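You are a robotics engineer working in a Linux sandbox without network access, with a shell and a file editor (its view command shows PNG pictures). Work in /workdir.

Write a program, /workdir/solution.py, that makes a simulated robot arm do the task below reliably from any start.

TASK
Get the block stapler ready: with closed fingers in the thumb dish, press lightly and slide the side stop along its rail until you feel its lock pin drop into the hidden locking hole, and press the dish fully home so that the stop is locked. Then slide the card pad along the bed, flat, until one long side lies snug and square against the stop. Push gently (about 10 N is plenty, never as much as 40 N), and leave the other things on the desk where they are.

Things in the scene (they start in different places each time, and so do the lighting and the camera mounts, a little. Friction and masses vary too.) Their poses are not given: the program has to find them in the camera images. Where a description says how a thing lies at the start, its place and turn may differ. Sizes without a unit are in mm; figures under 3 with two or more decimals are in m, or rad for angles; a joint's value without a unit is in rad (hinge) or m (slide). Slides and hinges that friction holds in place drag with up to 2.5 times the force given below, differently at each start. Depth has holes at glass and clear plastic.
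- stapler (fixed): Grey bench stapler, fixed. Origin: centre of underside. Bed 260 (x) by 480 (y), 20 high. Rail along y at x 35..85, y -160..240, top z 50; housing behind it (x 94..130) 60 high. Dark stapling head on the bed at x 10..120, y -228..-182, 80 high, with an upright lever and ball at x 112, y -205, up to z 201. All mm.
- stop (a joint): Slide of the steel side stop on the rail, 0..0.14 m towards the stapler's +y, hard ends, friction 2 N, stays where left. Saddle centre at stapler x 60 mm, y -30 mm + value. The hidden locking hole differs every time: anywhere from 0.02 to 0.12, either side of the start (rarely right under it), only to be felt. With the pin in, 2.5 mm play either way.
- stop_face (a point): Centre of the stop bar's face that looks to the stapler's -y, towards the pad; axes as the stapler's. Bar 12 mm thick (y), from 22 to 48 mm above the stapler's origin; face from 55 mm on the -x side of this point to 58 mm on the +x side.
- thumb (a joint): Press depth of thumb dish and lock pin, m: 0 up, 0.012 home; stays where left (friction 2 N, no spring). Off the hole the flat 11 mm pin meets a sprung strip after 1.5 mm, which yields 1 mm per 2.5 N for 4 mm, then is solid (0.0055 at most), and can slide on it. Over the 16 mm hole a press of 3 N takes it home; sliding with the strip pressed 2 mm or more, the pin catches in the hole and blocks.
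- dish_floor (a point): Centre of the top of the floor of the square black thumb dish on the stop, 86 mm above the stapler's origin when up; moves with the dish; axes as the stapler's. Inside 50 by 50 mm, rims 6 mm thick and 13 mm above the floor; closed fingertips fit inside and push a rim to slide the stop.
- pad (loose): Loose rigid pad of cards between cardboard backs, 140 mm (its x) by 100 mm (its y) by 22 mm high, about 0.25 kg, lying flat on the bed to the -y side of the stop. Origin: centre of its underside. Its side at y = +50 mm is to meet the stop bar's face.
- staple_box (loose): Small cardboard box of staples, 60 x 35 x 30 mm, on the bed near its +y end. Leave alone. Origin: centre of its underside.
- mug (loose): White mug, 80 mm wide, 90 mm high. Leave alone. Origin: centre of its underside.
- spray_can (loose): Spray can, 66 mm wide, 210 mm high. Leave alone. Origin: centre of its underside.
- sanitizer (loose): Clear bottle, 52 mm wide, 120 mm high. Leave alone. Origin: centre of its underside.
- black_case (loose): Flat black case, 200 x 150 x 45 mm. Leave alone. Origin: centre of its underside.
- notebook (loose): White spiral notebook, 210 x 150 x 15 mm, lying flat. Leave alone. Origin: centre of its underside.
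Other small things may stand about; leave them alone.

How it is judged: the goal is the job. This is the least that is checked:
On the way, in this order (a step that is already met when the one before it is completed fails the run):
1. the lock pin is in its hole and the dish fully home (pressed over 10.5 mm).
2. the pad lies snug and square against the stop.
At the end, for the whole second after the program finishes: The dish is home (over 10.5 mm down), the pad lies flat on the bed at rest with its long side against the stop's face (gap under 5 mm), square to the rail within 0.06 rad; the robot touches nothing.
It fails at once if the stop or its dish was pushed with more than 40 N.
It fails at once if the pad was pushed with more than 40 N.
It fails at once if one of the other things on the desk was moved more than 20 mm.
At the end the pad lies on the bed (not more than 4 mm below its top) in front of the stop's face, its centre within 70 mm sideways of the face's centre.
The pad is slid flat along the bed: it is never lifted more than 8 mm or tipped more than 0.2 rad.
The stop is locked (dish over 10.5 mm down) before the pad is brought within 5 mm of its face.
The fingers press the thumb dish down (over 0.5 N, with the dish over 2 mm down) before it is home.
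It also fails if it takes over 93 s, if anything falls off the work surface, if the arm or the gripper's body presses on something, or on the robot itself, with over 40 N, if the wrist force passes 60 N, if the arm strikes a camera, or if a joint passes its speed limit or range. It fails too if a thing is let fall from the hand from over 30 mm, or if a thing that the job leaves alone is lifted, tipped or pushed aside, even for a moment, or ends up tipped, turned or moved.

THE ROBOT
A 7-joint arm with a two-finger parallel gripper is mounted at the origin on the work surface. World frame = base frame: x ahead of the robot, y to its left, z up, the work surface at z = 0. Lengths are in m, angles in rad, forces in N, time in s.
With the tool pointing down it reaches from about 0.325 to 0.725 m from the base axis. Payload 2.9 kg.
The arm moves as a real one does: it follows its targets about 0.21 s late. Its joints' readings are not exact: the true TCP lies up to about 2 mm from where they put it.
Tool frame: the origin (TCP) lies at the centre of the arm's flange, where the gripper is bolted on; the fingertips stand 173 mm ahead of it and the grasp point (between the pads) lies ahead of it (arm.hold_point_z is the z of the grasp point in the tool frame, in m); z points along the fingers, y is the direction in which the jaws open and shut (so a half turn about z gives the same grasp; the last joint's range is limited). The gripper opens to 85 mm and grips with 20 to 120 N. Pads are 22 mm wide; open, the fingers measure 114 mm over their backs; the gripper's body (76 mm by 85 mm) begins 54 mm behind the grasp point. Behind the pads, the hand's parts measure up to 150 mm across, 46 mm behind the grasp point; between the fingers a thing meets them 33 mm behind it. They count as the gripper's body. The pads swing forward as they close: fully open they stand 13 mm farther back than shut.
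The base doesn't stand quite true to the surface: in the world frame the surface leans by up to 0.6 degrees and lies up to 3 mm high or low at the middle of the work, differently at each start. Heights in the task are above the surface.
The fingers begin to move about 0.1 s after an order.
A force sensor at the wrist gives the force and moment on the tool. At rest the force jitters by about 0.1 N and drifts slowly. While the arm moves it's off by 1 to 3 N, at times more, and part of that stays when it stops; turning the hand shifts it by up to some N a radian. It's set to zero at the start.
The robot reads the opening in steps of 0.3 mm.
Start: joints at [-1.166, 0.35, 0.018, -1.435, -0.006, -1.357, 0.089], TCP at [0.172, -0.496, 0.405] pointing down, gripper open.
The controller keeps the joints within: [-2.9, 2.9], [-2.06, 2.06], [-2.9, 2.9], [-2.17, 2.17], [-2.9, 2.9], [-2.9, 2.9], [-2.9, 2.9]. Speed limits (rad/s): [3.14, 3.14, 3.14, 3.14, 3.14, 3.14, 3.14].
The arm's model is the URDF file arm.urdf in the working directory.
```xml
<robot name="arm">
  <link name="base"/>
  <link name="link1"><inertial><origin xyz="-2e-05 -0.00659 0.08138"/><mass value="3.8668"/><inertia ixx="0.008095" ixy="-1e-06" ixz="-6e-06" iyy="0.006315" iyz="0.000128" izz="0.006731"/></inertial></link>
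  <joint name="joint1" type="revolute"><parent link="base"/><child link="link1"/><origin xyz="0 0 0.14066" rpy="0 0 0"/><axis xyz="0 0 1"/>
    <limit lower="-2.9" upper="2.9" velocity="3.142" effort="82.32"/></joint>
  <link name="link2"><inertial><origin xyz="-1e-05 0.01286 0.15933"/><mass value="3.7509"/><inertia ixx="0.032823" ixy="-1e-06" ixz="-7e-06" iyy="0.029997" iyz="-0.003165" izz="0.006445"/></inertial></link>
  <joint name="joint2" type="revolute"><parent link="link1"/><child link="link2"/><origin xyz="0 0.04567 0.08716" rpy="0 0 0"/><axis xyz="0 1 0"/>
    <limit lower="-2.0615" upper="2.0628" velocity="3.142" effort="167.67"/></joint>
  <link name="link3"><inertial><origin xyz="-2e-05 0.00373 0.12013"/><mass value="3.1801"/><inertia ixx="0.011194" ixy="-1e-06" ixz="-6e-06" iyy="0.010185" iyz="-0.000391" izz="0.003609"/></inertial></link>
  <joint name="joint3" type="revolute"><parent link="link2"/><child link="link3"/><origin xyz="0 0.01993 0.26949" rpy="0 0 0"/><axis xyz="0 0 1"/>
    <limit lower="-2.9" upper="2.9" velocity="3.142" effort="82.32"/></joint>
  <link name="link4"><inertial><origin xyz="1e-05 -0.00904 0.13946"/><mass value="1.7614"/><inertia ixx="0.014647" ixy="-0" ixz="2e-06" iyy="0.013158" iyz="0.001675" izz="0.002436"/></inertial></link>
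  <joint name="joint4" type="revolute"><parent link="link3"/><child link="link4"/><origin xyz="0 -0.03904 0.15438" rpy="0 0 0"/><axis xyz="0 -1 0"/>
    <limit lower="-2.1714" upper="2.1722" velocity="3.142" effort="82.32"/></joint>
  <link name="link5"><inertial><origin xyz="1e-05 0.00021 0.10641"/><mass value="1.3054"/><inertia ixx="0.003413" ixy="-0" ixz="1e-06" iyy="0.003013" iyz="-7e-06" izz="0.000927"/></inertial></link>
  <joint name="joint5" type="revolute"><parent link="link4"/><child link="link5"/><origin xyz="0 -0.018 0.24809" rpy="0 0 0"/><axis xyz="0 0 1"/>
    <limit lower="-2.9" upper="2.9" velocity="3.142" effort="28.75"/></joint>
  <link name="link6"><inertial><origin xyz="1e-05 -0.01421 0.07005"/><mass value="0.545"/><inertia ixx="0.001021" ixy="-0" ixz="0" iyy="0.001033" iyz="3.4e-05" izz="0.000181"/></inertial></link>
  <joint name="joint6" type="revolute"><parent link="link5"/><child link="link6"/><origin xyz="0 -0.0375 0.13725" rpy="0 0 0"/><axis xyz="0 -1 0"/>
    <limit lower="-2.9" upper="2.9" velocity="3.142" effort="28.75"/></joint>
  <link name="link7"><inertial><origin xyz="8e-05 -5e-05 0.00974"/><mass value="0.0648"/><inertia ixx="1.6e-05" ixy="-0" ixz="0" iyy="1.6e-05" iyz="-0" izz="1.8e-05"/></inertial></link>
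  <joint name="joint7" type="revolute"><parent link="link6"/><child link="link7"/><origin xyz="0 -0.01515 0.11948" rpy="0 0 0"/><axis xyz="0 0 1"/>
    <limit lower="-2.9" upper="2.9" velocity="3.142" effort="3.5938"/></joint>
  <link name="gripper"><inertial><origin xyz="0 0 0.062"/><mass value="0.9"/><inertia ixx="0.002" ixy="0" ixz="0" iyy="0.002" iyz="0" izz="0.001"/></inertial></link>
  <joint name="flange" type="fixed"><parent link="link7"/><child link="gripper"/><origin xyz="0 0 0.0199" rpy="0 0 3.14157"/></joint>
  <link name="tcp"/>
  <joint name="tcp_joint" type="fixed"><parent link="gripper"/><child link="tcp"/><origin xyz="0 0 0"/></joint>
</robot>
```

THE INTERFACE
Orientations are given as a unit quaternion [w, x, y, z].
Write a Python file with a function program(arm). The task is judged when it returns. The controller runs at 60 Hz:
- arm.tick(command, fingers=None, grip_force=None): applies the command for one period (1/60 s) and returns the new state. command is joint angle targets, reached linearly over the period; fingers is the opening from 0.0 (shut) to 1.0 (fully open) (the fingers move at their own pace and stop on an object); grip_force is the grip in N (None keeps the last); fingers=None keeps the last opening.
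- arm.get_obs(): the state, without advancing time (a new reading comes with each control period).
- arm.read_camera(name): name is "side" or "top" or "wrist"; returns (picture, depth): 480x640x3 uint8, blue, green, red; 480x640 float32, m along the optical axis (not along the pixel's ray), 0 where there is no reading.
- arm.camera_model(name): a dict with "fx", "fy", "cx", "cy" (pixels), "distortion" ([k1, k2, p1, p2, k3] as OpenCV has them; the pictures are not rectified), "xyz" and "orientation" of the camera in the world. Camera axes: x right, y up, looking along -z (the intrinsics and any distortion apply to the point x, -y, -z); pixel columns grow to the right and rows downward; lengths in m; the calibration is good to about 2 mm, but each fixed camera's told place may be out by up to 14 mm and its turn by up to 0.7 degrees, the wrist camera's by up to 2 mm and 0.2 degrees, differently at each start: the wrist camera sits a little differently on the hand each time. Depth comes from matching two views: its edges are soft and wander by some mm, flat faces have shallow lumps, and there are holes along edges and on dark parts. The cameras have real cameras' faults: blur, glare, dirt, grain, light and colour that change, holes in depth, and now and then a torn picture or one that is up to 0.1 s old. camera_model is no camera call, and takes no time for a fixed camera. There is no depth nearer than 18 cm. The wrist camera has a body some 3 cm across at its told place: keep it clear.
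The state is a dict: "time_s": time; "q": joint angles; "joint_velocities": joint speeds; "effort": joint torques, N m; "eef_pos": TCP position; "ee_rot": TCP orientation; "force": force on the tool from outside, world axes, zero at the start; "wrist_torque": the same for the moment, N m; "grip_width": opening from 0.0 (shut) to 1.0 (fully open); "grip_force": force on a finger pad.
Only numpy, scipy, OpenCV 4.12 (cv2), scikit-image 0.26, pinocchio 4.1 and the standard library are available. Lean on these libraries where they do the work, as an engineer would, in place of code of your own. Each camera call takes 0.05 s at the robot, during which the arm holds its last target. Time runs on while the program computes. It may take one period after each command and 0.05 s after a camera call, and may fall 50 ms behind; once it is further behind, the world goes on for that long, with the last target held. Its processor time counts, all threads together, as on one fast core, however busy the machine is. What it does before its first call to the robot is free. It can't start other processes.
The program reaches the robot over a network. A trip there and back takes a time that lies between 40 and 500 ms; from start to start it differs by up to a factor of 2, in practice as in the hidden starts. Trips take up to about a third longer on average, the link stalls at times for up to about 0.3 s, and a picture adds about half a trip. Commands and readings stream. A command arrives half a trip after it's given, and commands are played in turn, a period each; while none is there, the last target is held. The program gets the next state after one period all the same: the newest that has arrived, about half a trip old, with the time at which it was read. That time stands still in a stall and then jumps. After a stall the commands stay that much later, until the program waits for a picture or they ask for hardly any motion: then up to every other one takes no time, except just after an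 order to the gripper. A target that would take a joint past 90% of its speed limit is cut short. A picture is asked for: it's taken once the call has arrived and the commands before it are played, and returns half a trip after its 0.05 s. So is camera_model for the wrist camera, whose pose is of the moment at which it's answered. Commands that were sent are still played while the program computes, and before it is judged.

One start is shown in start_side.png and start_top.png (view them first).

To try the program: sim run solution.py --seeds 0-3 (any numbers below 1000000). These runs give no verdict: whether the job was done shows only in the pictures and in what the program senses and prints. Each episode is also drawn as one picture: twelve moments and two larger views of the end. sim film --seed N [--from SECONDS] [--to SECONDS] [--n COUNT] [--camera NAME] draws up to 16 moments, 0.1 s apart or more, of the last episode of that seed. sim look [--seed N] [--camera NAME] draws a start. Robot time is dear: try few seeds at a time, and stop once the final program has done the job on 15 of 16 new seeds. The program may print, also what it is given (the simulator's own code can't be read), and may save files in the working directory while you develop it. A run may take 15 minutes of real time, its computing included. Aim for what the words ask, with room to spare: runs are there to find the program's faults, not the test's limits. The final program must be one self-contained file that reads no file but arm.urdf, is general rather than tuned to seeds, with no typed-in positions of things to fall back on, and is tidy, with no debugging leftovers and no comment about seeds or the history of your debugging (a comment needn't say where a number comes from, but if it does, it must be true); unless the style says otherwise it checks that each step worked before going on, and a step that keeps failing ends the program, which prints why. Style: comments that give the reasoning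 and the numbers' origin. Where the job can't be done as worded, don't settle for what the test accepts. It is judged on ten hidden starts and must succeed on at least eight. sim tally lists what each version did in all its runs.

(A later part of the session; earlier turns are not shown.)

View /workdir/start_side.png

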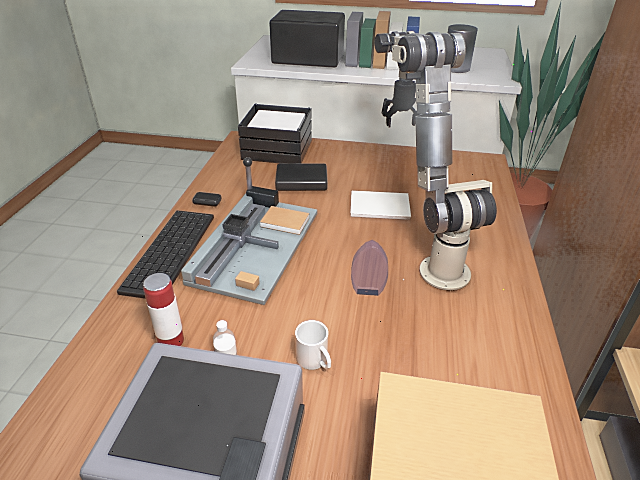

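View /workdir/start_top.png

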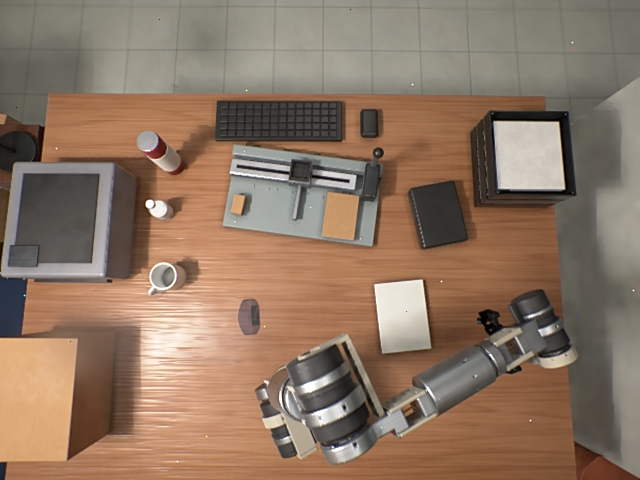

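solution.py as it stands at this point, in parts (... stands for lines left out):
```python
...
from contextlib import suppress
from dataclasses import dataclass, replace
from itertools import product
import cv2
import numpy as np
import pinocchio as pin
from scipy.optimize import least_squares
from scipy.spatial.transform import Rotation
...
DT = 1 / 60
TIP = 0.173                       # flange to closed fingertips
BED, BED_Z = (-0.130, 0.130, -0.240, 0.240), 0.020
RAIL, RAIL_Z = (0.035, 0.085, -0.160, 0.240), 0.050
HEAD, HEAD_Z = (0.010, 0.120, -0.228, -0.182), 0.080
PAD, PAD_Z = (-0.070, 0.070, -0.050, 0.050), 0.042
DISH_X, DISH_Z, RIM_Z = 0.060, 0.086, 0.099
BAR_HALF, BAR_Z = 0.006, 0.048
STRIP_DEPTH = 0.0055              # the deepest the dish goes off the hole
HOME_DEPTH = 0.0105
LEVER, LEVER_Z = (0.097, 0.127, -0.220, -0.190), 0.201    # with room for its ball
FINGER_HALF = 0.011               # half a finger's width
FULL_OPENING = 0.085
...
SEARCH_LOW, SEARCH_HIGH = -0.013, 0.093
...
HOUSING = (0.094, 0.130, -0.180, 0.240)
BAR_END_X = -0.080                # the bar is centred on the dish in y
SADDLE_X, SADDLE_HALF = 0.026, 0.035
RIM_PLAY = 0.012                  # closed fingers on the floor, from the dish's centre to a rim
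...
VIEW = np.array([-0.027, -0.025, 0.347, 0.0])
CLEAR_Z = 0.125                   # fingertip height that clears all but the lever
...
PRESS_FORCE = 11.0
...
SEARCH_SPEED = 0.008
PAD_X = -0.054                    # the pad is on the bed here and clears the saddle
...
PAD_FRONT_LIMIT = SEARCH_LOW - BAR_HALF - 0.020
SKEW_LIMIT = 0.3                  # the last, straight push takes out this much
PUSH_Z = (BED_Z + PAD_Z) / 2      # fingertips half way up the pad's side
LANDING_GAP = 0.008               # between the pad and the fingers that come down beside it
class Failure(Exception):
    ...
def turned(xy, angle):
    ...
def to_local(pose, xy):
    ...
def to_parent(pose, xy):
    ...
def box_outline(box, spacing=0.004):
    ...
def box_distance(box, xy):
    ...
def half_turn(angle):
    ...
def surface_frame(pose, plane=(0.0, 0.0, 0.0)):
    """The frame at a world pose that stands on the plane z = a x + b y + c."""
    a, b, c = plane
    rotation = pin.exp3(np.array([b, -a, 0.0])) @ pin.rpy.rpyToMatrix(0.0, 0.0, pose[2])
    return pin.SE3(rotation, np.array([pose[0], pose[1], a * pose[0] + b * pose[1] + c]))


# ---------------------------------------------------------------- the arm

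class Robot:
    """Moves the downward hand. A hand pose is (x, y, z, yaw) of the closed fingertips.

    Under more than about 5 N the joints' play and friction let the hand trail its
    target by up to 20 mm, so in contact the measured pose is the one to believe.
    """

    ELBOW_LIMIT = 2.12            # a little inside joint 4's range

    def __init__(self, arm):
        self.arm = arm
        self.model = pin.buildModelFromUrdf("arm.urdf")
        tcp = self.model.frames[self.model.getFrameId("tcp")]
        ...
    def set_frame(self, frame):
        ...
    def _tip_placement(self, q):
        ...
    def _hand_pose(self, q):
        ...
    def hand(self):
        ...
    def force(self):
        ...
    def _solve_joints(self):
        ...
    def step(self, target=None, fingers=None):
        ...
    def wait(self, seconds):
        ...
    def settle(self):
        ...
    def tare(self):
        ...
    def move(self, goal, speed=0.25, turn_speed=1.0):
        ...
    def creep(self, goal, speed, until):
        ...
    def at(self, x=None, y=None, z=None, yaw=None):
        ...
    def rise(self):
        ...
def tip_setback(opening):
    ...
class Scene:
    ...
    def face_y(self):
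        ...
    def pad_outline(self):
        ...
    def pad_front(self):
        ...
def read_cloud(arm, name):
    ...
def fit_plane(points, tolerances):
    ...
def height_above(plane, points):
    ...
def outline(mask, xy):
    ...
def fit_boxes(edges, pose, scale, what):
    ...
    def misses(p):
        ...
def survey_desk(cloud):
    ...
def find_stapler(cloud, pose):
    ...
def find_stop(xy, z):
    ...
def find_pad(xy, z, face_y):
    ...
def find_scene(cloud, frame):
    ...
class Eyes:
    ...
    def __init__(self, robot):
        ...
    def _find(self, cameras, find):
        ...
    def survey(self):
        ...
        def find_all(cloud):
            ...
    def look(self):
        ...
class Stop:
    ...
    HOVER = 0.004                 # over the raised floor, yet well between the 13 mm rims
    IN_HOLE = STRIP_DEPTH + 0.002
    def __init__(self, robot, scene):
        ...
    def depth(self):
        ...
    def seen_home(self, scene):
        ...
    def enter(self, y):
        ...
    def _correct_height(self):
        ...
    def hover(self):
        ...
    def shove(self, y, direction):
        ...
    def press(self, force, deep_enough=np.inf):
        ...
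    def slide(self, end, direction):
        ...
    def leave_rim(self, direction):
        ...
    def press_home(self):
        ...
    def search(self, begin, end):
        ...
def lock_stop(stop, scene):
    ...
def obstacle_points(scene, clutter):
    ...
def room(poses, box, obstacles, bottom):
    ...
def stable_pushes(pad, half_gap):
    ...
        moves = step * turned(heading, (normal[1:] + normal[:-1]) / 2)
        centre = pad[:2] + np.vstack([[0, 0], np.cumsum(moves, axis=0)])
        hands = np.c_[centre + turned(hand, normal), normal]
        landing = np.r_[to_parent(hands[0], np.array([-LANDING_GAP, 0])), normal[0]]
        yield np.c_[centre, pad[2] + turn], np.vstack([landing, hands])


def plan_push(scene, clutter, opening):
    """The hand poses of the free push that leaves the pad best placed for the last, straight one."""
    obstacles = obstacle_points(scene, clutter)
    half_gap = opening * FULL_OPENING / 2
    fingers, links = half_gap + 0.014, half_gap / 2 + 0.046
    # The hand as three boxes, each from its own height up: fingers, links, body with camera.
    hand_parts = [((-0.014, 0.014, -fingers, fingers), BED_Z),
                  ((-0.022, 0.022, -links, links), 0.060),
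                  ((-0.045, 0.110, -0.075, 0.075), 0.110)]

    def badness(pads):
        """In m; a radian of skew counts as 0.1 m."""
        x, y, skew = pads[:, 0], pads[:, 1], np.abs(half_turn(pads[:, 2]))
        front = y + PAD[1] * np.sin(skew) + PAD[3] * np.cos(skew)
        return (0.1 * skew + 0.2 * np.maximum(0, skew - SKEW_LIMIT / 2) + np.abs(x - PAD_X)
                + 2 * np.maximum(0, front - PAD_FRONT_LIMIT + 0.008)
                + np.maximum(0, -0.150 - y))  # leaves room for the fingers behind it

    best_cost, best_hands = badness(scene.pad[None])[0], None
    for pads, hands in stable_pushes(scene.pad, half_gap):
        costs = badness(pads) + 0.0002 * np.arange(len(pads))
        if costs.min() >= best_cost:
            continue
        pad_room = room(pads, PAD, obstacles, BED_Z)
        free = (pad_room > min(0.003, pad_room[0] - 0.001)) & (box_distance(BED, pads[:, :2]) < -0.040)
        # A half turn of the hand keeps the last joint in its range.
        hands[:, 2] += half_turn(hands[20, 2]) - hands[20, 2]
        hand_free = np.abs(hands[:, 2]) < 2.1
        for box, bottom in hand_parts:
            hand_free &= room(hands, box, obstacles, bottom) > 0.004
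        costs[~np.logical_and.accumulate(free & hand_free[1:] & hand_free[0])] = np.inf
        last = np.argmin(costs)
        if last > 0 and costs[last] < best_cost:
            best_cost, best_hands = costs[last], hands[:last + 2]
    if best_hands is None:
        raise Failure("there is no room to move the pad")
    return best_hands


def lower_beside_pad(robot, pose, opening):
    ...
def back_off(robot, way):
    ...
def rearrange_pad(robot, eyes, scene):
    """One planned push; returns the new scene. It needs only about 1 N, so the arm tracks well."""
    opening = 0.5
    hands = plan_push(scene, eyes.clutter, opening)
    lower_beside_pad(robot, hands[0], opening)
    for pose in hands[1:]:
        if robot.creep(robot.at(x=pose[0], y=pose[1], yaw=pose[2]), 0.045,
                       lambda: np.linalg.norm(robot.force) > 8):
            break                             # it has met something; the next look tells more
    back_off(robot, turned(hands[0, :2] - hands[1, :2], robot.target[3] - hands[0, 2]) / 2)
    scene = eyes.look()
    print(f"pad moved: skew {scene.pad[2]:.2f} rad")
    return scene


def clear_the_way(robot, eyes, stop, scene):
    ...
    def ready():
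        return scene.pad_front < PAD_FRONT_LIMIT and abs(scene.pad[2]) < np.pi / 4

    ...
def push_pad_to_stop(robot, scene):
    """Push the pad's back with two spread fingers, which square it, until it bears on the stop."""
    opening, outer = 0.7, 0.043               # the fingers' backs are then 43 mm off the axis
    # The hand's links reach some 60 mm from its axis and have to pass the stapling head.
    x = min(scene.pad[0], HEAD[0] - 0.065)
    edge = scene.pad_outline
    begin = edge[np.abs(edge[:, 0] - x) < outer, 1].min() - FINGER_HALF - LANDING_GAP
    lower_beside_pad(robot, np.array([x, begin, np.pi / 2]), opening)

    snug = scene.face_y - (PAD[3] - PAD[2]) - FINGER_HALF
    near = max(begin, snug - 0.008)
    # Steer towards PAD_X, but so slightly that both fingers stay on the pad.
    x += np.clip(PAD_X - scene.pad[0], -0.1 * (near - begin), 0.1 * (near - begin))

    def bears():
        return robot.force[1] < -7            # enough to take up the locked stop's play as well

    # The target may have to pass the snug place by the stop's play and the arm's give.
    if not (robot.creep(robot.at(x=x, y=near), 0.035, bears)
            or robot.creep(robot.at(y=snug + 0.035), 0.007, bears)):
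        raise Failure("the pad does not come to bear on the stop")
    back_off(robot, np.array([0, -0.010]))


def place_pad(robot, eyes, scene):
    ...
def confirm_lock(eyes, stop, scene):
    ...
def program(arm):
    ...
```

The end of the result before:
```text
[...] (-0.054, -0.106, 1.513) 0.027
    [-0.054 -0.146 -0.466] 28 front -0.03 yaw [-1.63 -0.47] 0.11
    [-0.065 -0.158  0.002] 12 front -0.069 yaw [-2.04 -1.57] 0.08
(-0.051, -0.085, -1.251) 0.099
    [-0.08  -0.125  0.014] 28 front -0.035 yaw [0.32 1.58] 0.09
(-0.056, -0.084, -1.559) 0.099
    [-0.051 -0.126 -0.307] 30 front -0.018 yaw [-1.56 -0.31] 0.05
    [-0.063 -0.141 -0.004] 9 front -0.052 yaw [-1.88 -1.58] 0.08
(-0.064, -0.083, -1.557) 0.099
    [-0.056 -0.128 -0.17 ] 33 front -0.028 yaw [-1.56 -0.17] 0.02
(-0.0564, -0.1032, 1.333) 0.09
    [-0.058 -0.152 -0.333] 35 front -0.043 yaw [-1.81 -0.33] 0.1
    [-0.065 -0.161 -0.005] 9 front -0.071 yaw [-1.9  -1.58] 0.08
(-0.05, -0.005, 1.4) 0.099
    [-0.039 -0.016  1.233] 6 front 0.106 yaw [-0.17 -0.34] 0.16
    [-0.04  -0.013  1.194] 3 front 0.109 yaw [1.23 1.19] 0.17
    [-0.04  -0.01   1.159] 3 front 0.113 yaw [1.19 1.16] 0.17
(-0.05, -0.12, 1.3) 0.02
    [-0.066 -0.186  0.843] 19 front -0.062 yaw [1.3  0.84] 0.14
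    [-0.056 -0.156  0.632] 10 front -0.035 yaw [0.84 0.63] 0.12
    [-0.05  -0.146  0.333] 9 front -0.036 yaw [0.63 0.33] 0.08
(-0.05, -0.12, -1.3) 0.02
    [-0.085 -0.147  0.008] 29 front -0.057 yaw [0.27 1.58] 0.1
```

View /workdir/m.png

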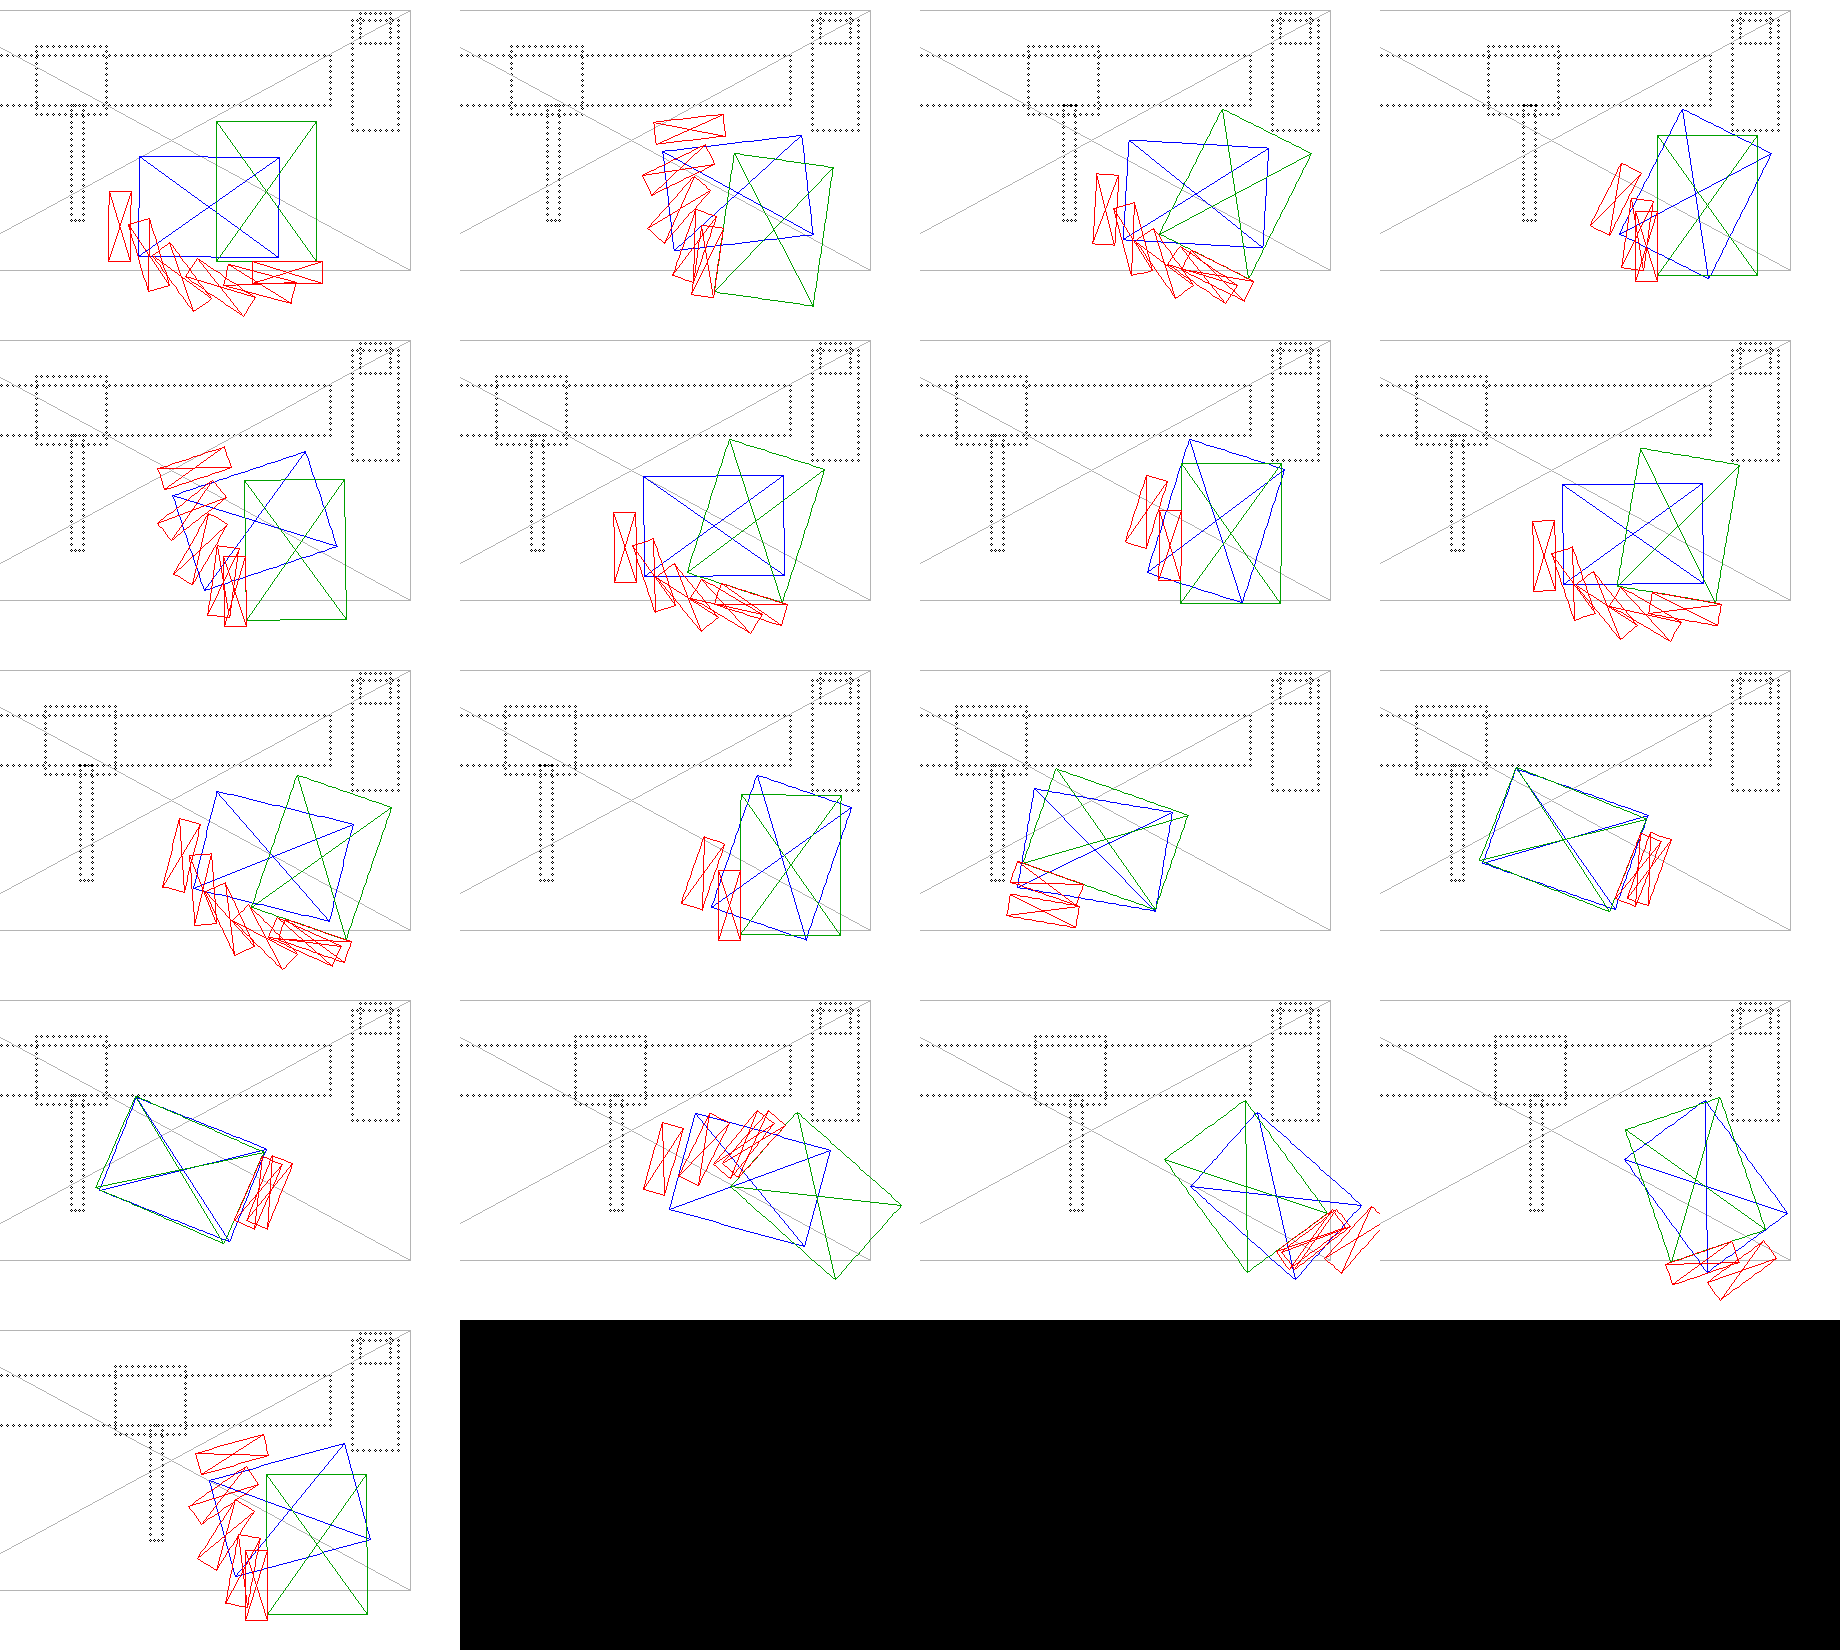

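```bash
cd /workdir; mkdir -p looks; for s in $(seq 100 219); do f=$(sim look --seed $s --camera top | awk '{print $2}'); mv $f looks/$s.png; done; python -c "
import cv2,numpy as np
I=[cv2.imread(f'looks/{i}.png')[125:290,195:420].copy() for i in range(100,220)]
for k,im in enumerate(I): cv2.putText(im,str(k+100),(2,160),0,0.5,(0,255,0),2)
cv2.imwrite('m.png',np.vstack([np.hstack(I[i:i+8]) for i in range(0,64,8)]));cv2.imwrite('m2.png',np.vstack([np.hstack(I[i:i+8]) for i in range(64,120,8)]))"
cat > t3.py <<'E'
from solution import *
class A:
    q=np.array([-1.166, 0.35, 0.018, -1.435, -0.006, -1.357, 0.089]); t=0
    def get_obs(s): return dict(q=s.q,time_s=s.t,force=np.zeros(3))
    def tick(s,q,fingers=None): s.q=q; s.t+=DT; return s.get_obs()
r=Robot(A()); r.move(np.array([.45,0,.027,0]))
for x in [.39,.37,.36,.35,.34,.33,.32,.30]:
    r.move(np.array([x,0,.027,0])); print(x,r.hand.round(4),r.q.round(2),r._tip_placement(r.q).rotation[:,2].round(3))
E
python t3.py
```

View /workdir/m.png

View /workdir/m2.png

```text
0.39 [0.39  0.    0.027 0.   ] [ 0.1   0.32  0.02 -2.11 -0.01 -0.72  0.12] [-0.  0. -1.]
0.37 [ 3.701e-01 -0.000e+00  2.700e-02  2.000e-04] [ 0.09  0.31  0.02 -2.12  0.01 -0.76  0.1 ] [-0.047  0.011 -0.999]
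0.36 [ 0.3602 -0.      0.0271  0.0007] [ 0.09  0.31  0.02 -2.12  0.03 -0.79  0.08] [-0.077  0.017 -0.997]
0.35 [ 0.3503 -0.      0.0271  0.0013] [ 0.08  0.31  0.02 -2.12  0.04 -0.82  0.07] [-0.108  0.023 -0.994]
0.34 [ 0.3404 -0.      0.0271  0.002 ] [ 0.08  0.31  0.02 -2.12  0.05 -0.85  0.06] [-0.139  0.029 -0.99 ]
0.33 [ 0.3305 -0.      0.0271  0.003 ] [ 0.07  0.32  0.02 -2.12  0.06 -0.87  0.05] [-0.17   0.035 -0.985]
0.32 [ 0.3206 -0.      0.0272  0.0042] [ 0.07  0.32  0.02 -2.12  0.07 -0.9   0.04] [-0.202  0.04  -0.978]
0.3 [ 0.3009 -0.      0.0272  0.0073] [ 0.06  0.33  0.02 -2.12  0.08 -0.96  0.02] [-0.267  0.051 -0.962]
```

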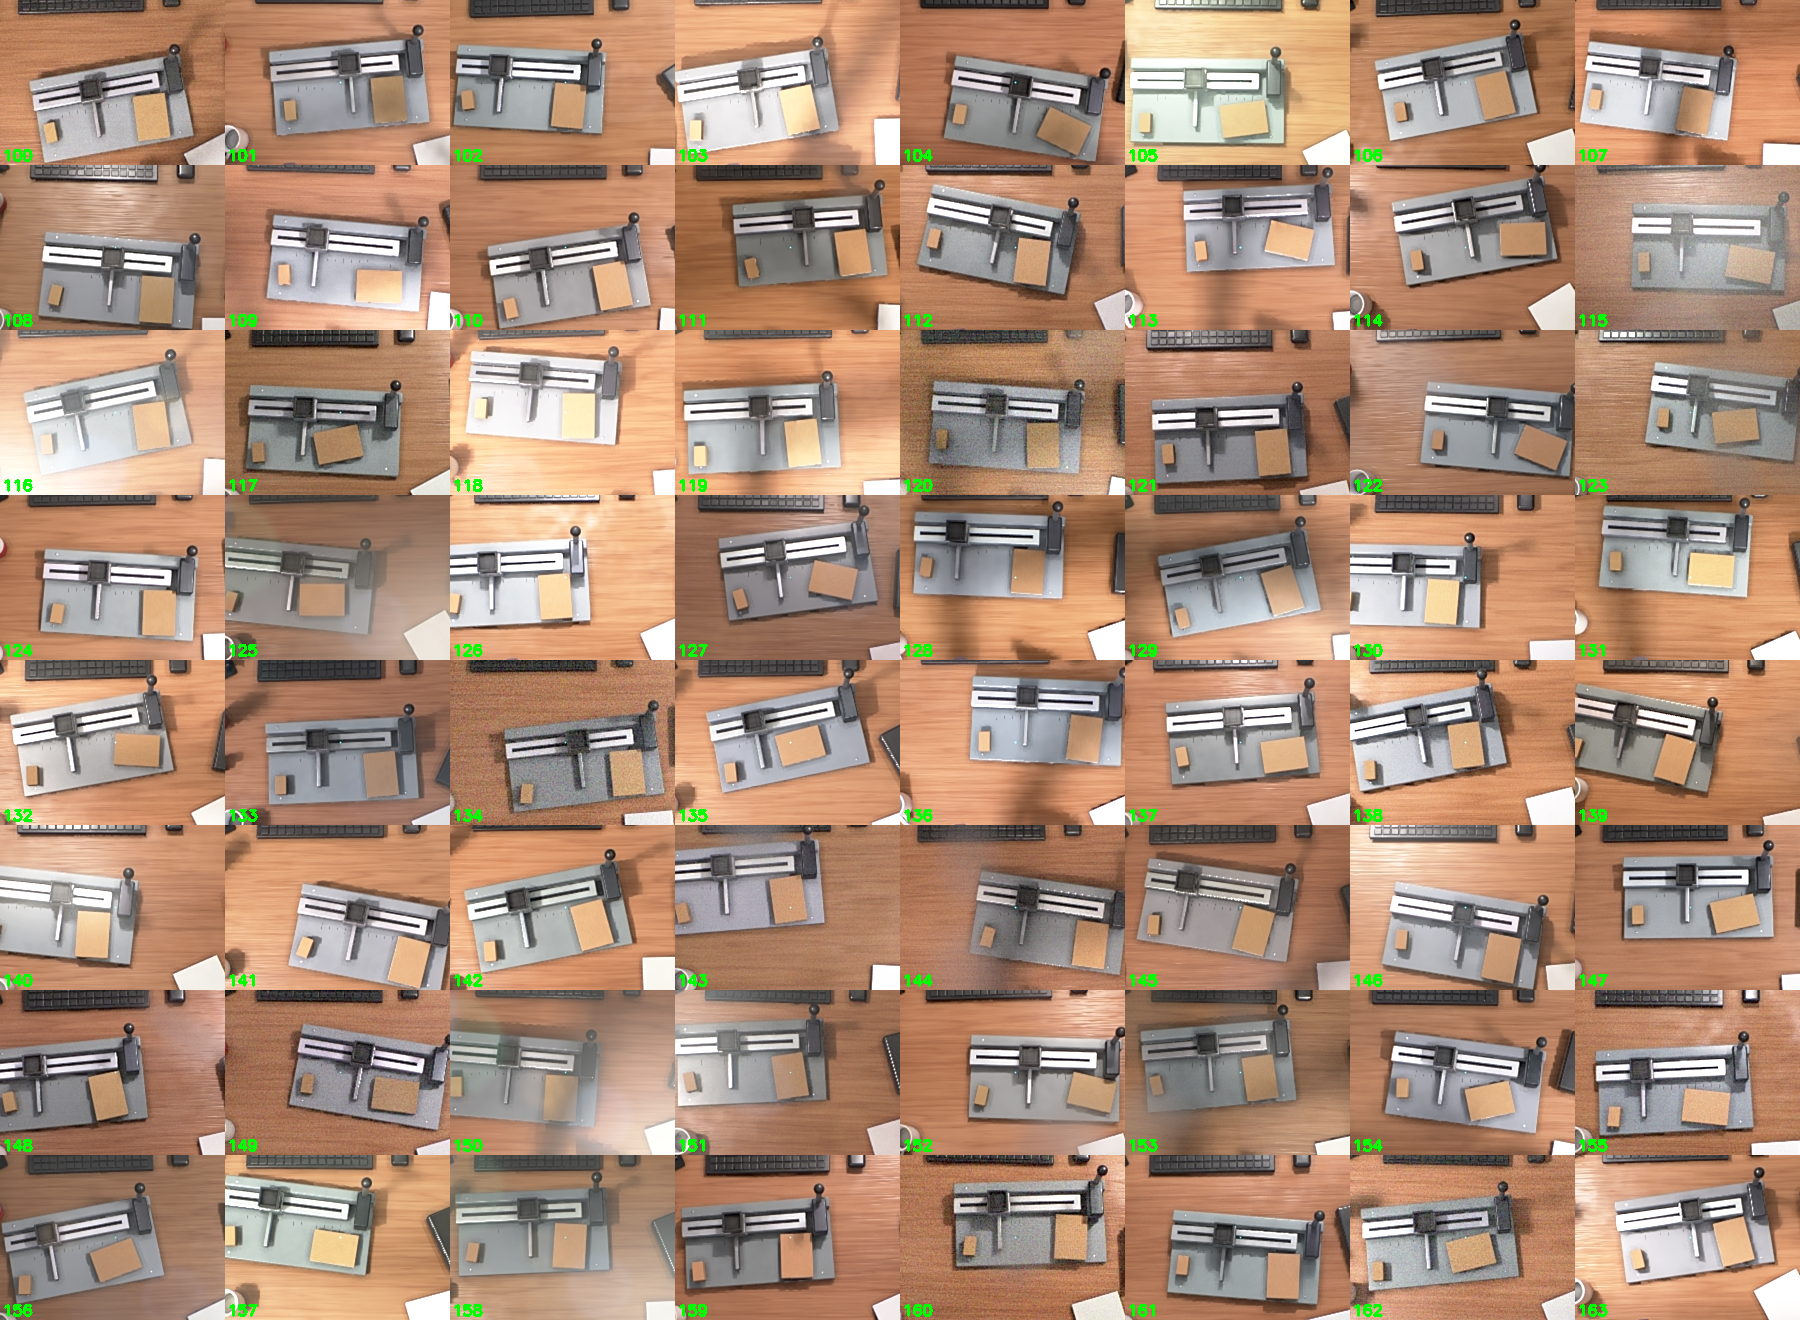

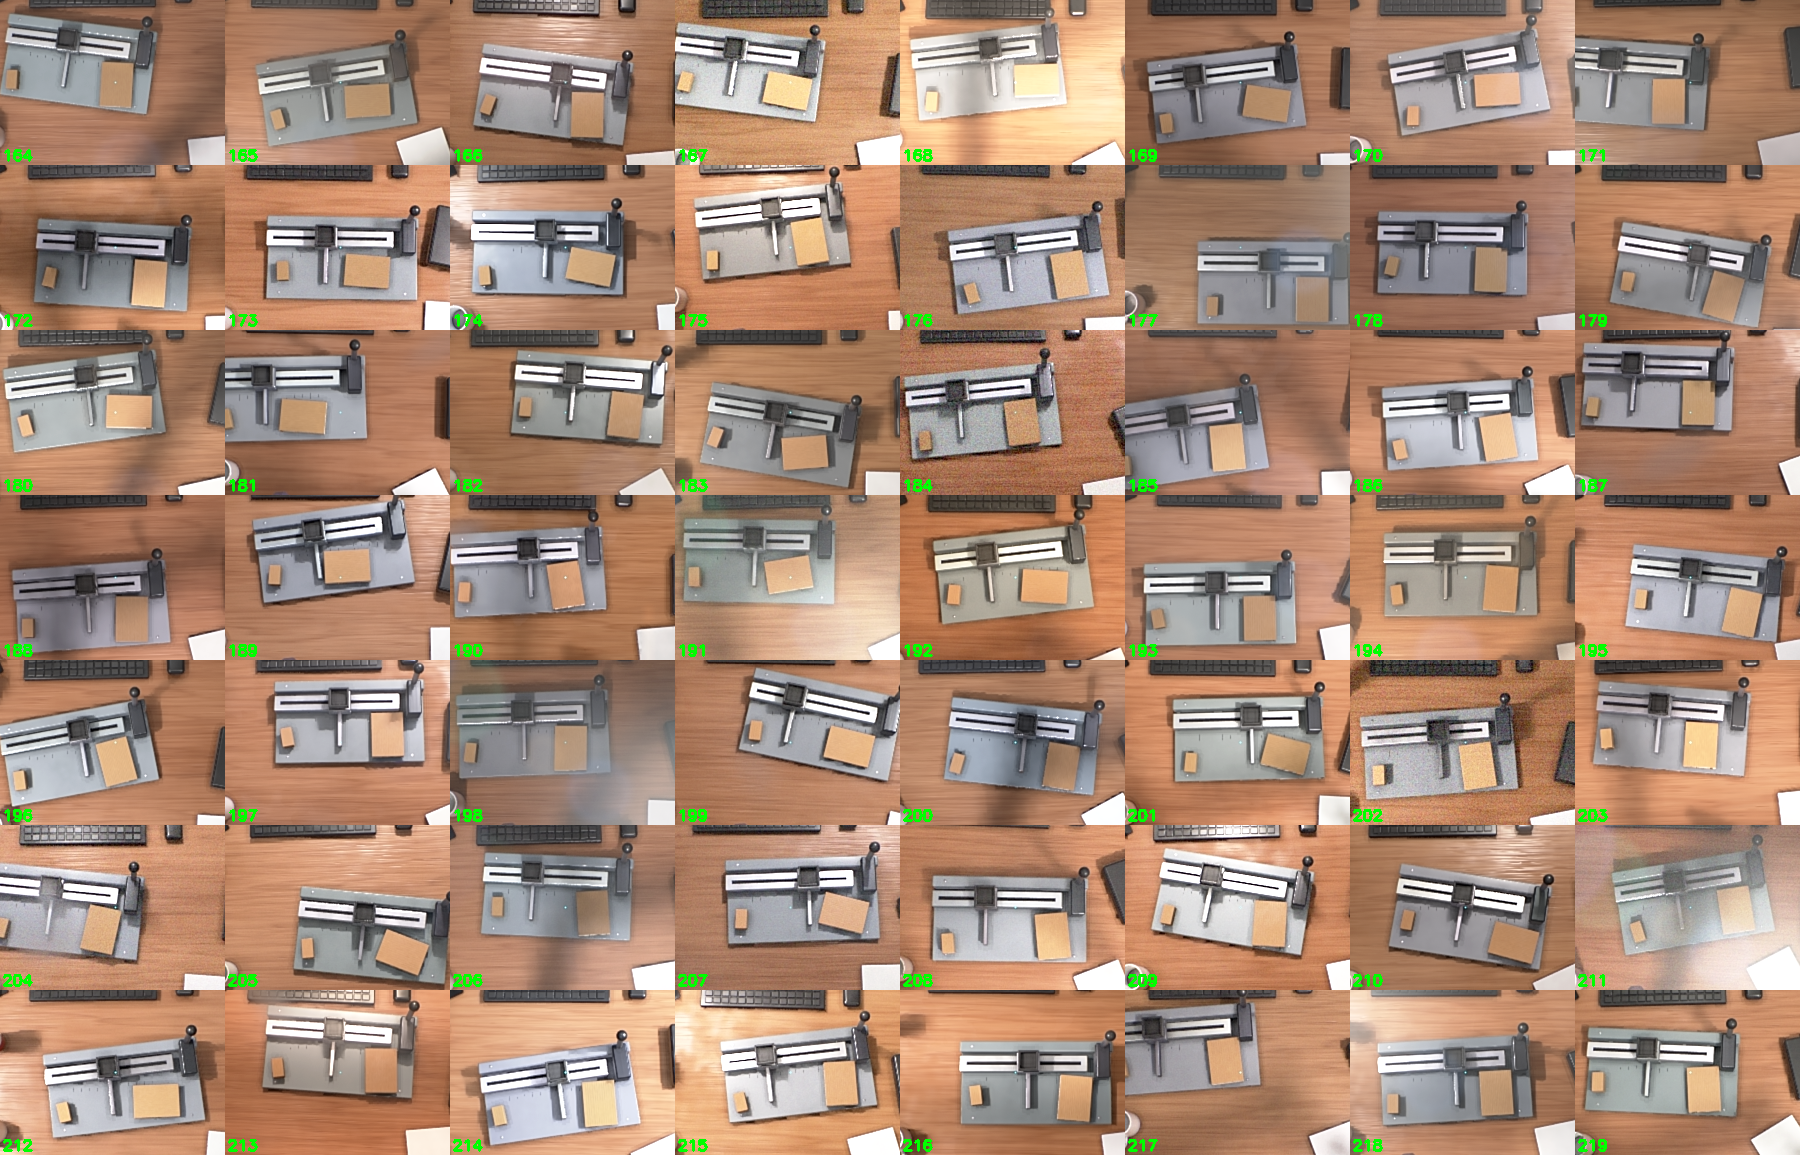

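```bash
cd /workdir; python - <<'E'
s=open('solution.py').read()
def rep(a,b):
    global s
    assert s.count(a)==1,a
    s=s.replace(a,b)
rep('ELBOW_LIMIT = 2.12            # a little inside joint 4\'s range','''ELBOW_LIMIT = 2.14            # a little inside joint 4's range
    NEAREST = 0.335               # from the base's axis; at that limit the hand then tilts 0.14 rad''')
rep('def plan_push(scene, clutter, opening):','def plan_push(scene, clutter, base, opening):')
rep('''        hand_free = np.abs(hands[:, 2]) < 2.1
''','''        hand_free = (np.abs(hands[:, 2]) < 2.1) & (np.linalg.norm(hands[:, :2] - base, axis=1) > Robot.NEAREST)
''')
rep('plan_push(scene, eyes.clutter, opening)','plan_push(scene, eyes.clutter, robot.frame.inverse().translation[:2], opening)')
rep('''+ np.abs(x - PAD_X)
''','''+ np.abs(x - PAD_X)
                + 3 * np.maximum(0, BAR_END_X + 0.005 - x)    # its middle should meet the bar
''')
rep('abs(scene.pad[2]) < np.pi / 4','abs(scene.pad[2]) < SKEW_LIMIT')
rep('''    # The hand's links reach some 60 mm from its axis and have to pass the stapling head.
    x = min(scene.pad[0], HEAD[0] - 0.065)
''','''    # Steer towards PAD_X, with the fingers astride the slanting line through the pad's centre.
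    # Outwards only a little: the links, 60 mm from the hand's axis, must pass the stapling head.
    travel = max(scene.face_y - PAD[3] - scene.pad[1], 0.001)
    slope = np.clip((PAD_X - scene.pad[0]) / travel, -0.1, 0.35)
    x = min(scene.pad[0] - slope * PAD[3], HEAD[0] - 0.065)
''')
rep('''    # Steer towards PAD_X, but so slightly that both fingers stay on the pad.
    x += np.clip(PAD_X - scene.pad[0], -0.1 * (near - begin), 0.1 * (near - begin))
''','''    x += slope * max(0, near - begin - LANDING_GAP)
''')
open('solution.py','w').write(s)
E
cat > t4.py <<'E'
from solution import *
import time,collections
rng=np.random.default_rng(0); C=collections.Counter(); X=[]
for i in range(200):
    pad=np.array([rng.uniform(-.068,-.05),rng.uniform(-.125,-.035),half_turn(np.pi/2+rng.uniform(-.38,.38))])
    sc=Scene(0,.086,pad); st=rng.uniform(max(-.02,sc.pad_front+.014),.1); sc=Scene(st,.086,pad)
    if sc.face_y-sc.pad_front<.055: sc=Scene(.099,.086,pad)
    sp=np.array([rng.uniform(.44,.6),rng.uniform(-.12,.12),rng.uniform(-.25,.25)]); base=to_local(sp,np.zeros(2)); path=[]
    for k in range(4):
        try: h=plan_push(sc,np.empty((0,3)),base,.5)
        except Failure as f: k=9; break
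        rel=to_local(h[1],sc.pad[:2]); e=np.r_[to_parent(h[-1],rel),half_turn(sc.pad[2]+h[-1,2]-h[1,2])]
        sc=Scene(sc.stop_y,.086,e); path.append(e.round(3))
        if sc.pad_front<PAD_FRONT_LIMIT and abs(e[2])<.3: break
    else: k=8
    C[k+1]+=1; X.append(sc.pad)
    if k>1: print(k,pad.round(3),round(sc.stop_y,3),base.round(2),*path)
print(C,np.percentile(X,[0,5,50,95,100],axis=0).round(3))
E
python t4.py
```

```text
2 [-0.057 -0.095  1.488] 0.088 [-0.46 -0.13] [-0.074 -0.164  0.672] [-0.055 -0.067  0.   ] [-0.055 -0.097  0.   ]
2 [-0.053 -0.054  1.373] 0.092 [-0.45 -0.04] [-0.075 -0.143  0.754] [-0.046 -0.099  0.158] [-0.055 -0.119  0.012]
2 [-0.052 -0.051  1.556] 0.099 [-0.55 -0.17] [-0.053 -0.141 -0.535] [-0.074 -0.167 -0.31 ] [-0.067 -0.121  0.002]
2 [-0.05  -0.055  1.56 ] 0.099 [-0.57  0.16] [-0.055 -0.137 -0.636] [-0.075 -0.174 -0.352] [-0.063 -0.149 -0.047]
2 [-0.054 -0.074  1.262] 0.099 [-0.45 -0.01] [-0.063 -0.166  0.632] [-0.053 -0.093  0.135] [-0.055 -0.102  0.002]
2 [-0.054 -0.075  1.36 ] 0.099 [-0.44 -0.  ] [-0.052 -0.125  0.799] [-0.069 -0.165  0.511] [-0.057 -0.121  0.01 ]
9 [-0.054 -0.115 -1.476] 0.03 [-0.54 -0.02] [-0.043 -0.063  0.011] [-0.039 -0.066  0.011]
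2 [-0.056 -0.066 -1.428] 0.099 [-0.43 -0.15] [-0.09  -0.095 -0.31 ] [-0.078 -0.079 -0.008] [-0.055 -0.119 -0.008]
2 [-0.051 -0.122  1.241] 0.099 [-0.54  0.09] [-0.067 -0.18   0.837] [-0.052 -0.146  0.417] [-0.056 -0.126  0.006]
2 [-0.053 -0.124 -1.405] 0.028 [-0.49  0.18] [-0.043 -0.069 -0.008] [-0.039 -0.072 -0.008] [-0.039 -0.102 -0.008]
8 [-0.05  -0.124  1.473] 0.02 [-0.5 -0.1] [-0.053 -0.097  0.831] [-0.052 -0.095  0.79 ] [-0.052 -0.092  0.754] [-0.051 -0.089  0.719]
3 [-0.053 -0.125 -1.47 ] 0.016 [-0.54 -0.02] [-0.053 -0.084  0.464] [-0.065 -0.072 -0.004] [-0.039 -0.087 -0.004] [-0.039 -0.102 -0.004]
2 [-0.056 -0.049 -1.512] 0.099 [-0.52 -0.13] [-0.054 -0.134 -0.531] [-0.074 -0.148 -0.365] [-0.052 -0.103 -0.028]
2 [-0.062 -0.074 -1.568] 0.067 [-0.43 -0.15] [-0.077 -0.152  0.651] [-0.074 -0.096  0.271] [-0.059 -0.115  0.006]
2 [-0.059 -0.115 -1.52 ] 0.099 [-0.45 -0.13] [-0.089 -0.122 -0.648] [-0.06  -0.052 -0.137] [-0.053 -0.107 -0.137]
2 [-0.052 -0.111  1.389] 0.058 [-0.57  0.04] [-0.065 -0.186  0.877] [-0.051 -0.151  0.457] [-0.056 -0.129 -0.   ]
3 [-0.056 -0.092  1.336] 0.07 [-0.41 -0.17] [-0.076 -0.152  0.626] [-0.076 -0.169  0.51 ] [-0.085 -0.15   0.368] [-0.075 -0.162 -0.001]
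2 [-0.056 -0.083 -1.521] 0.099 [-0.44 -0.21] [-0.055 -0.145 -0.536] [-0.074 -0.167 -0.339] [-0.066 -0.122 -0.027]
2 [-0.06  -0.092  1.371] 0.099 [-0.45 -0.03] [-0.067 -0.165  0.531] [-0.048 -0.139  0.321] [-0.054 -0.127 -0.002]
Counter({1: 130, 2: 51, 3: 15, 4: 2, 10: 1, 9: 1}) [[-0.09  -0.196 -0.29 ]
 [-0.081 -0.185 -0.252]
 [-0.058 -0.132 -0.015]
 [-0.043 -0.099  0.023]
 [-0.039 -0.066  0.719]]
```

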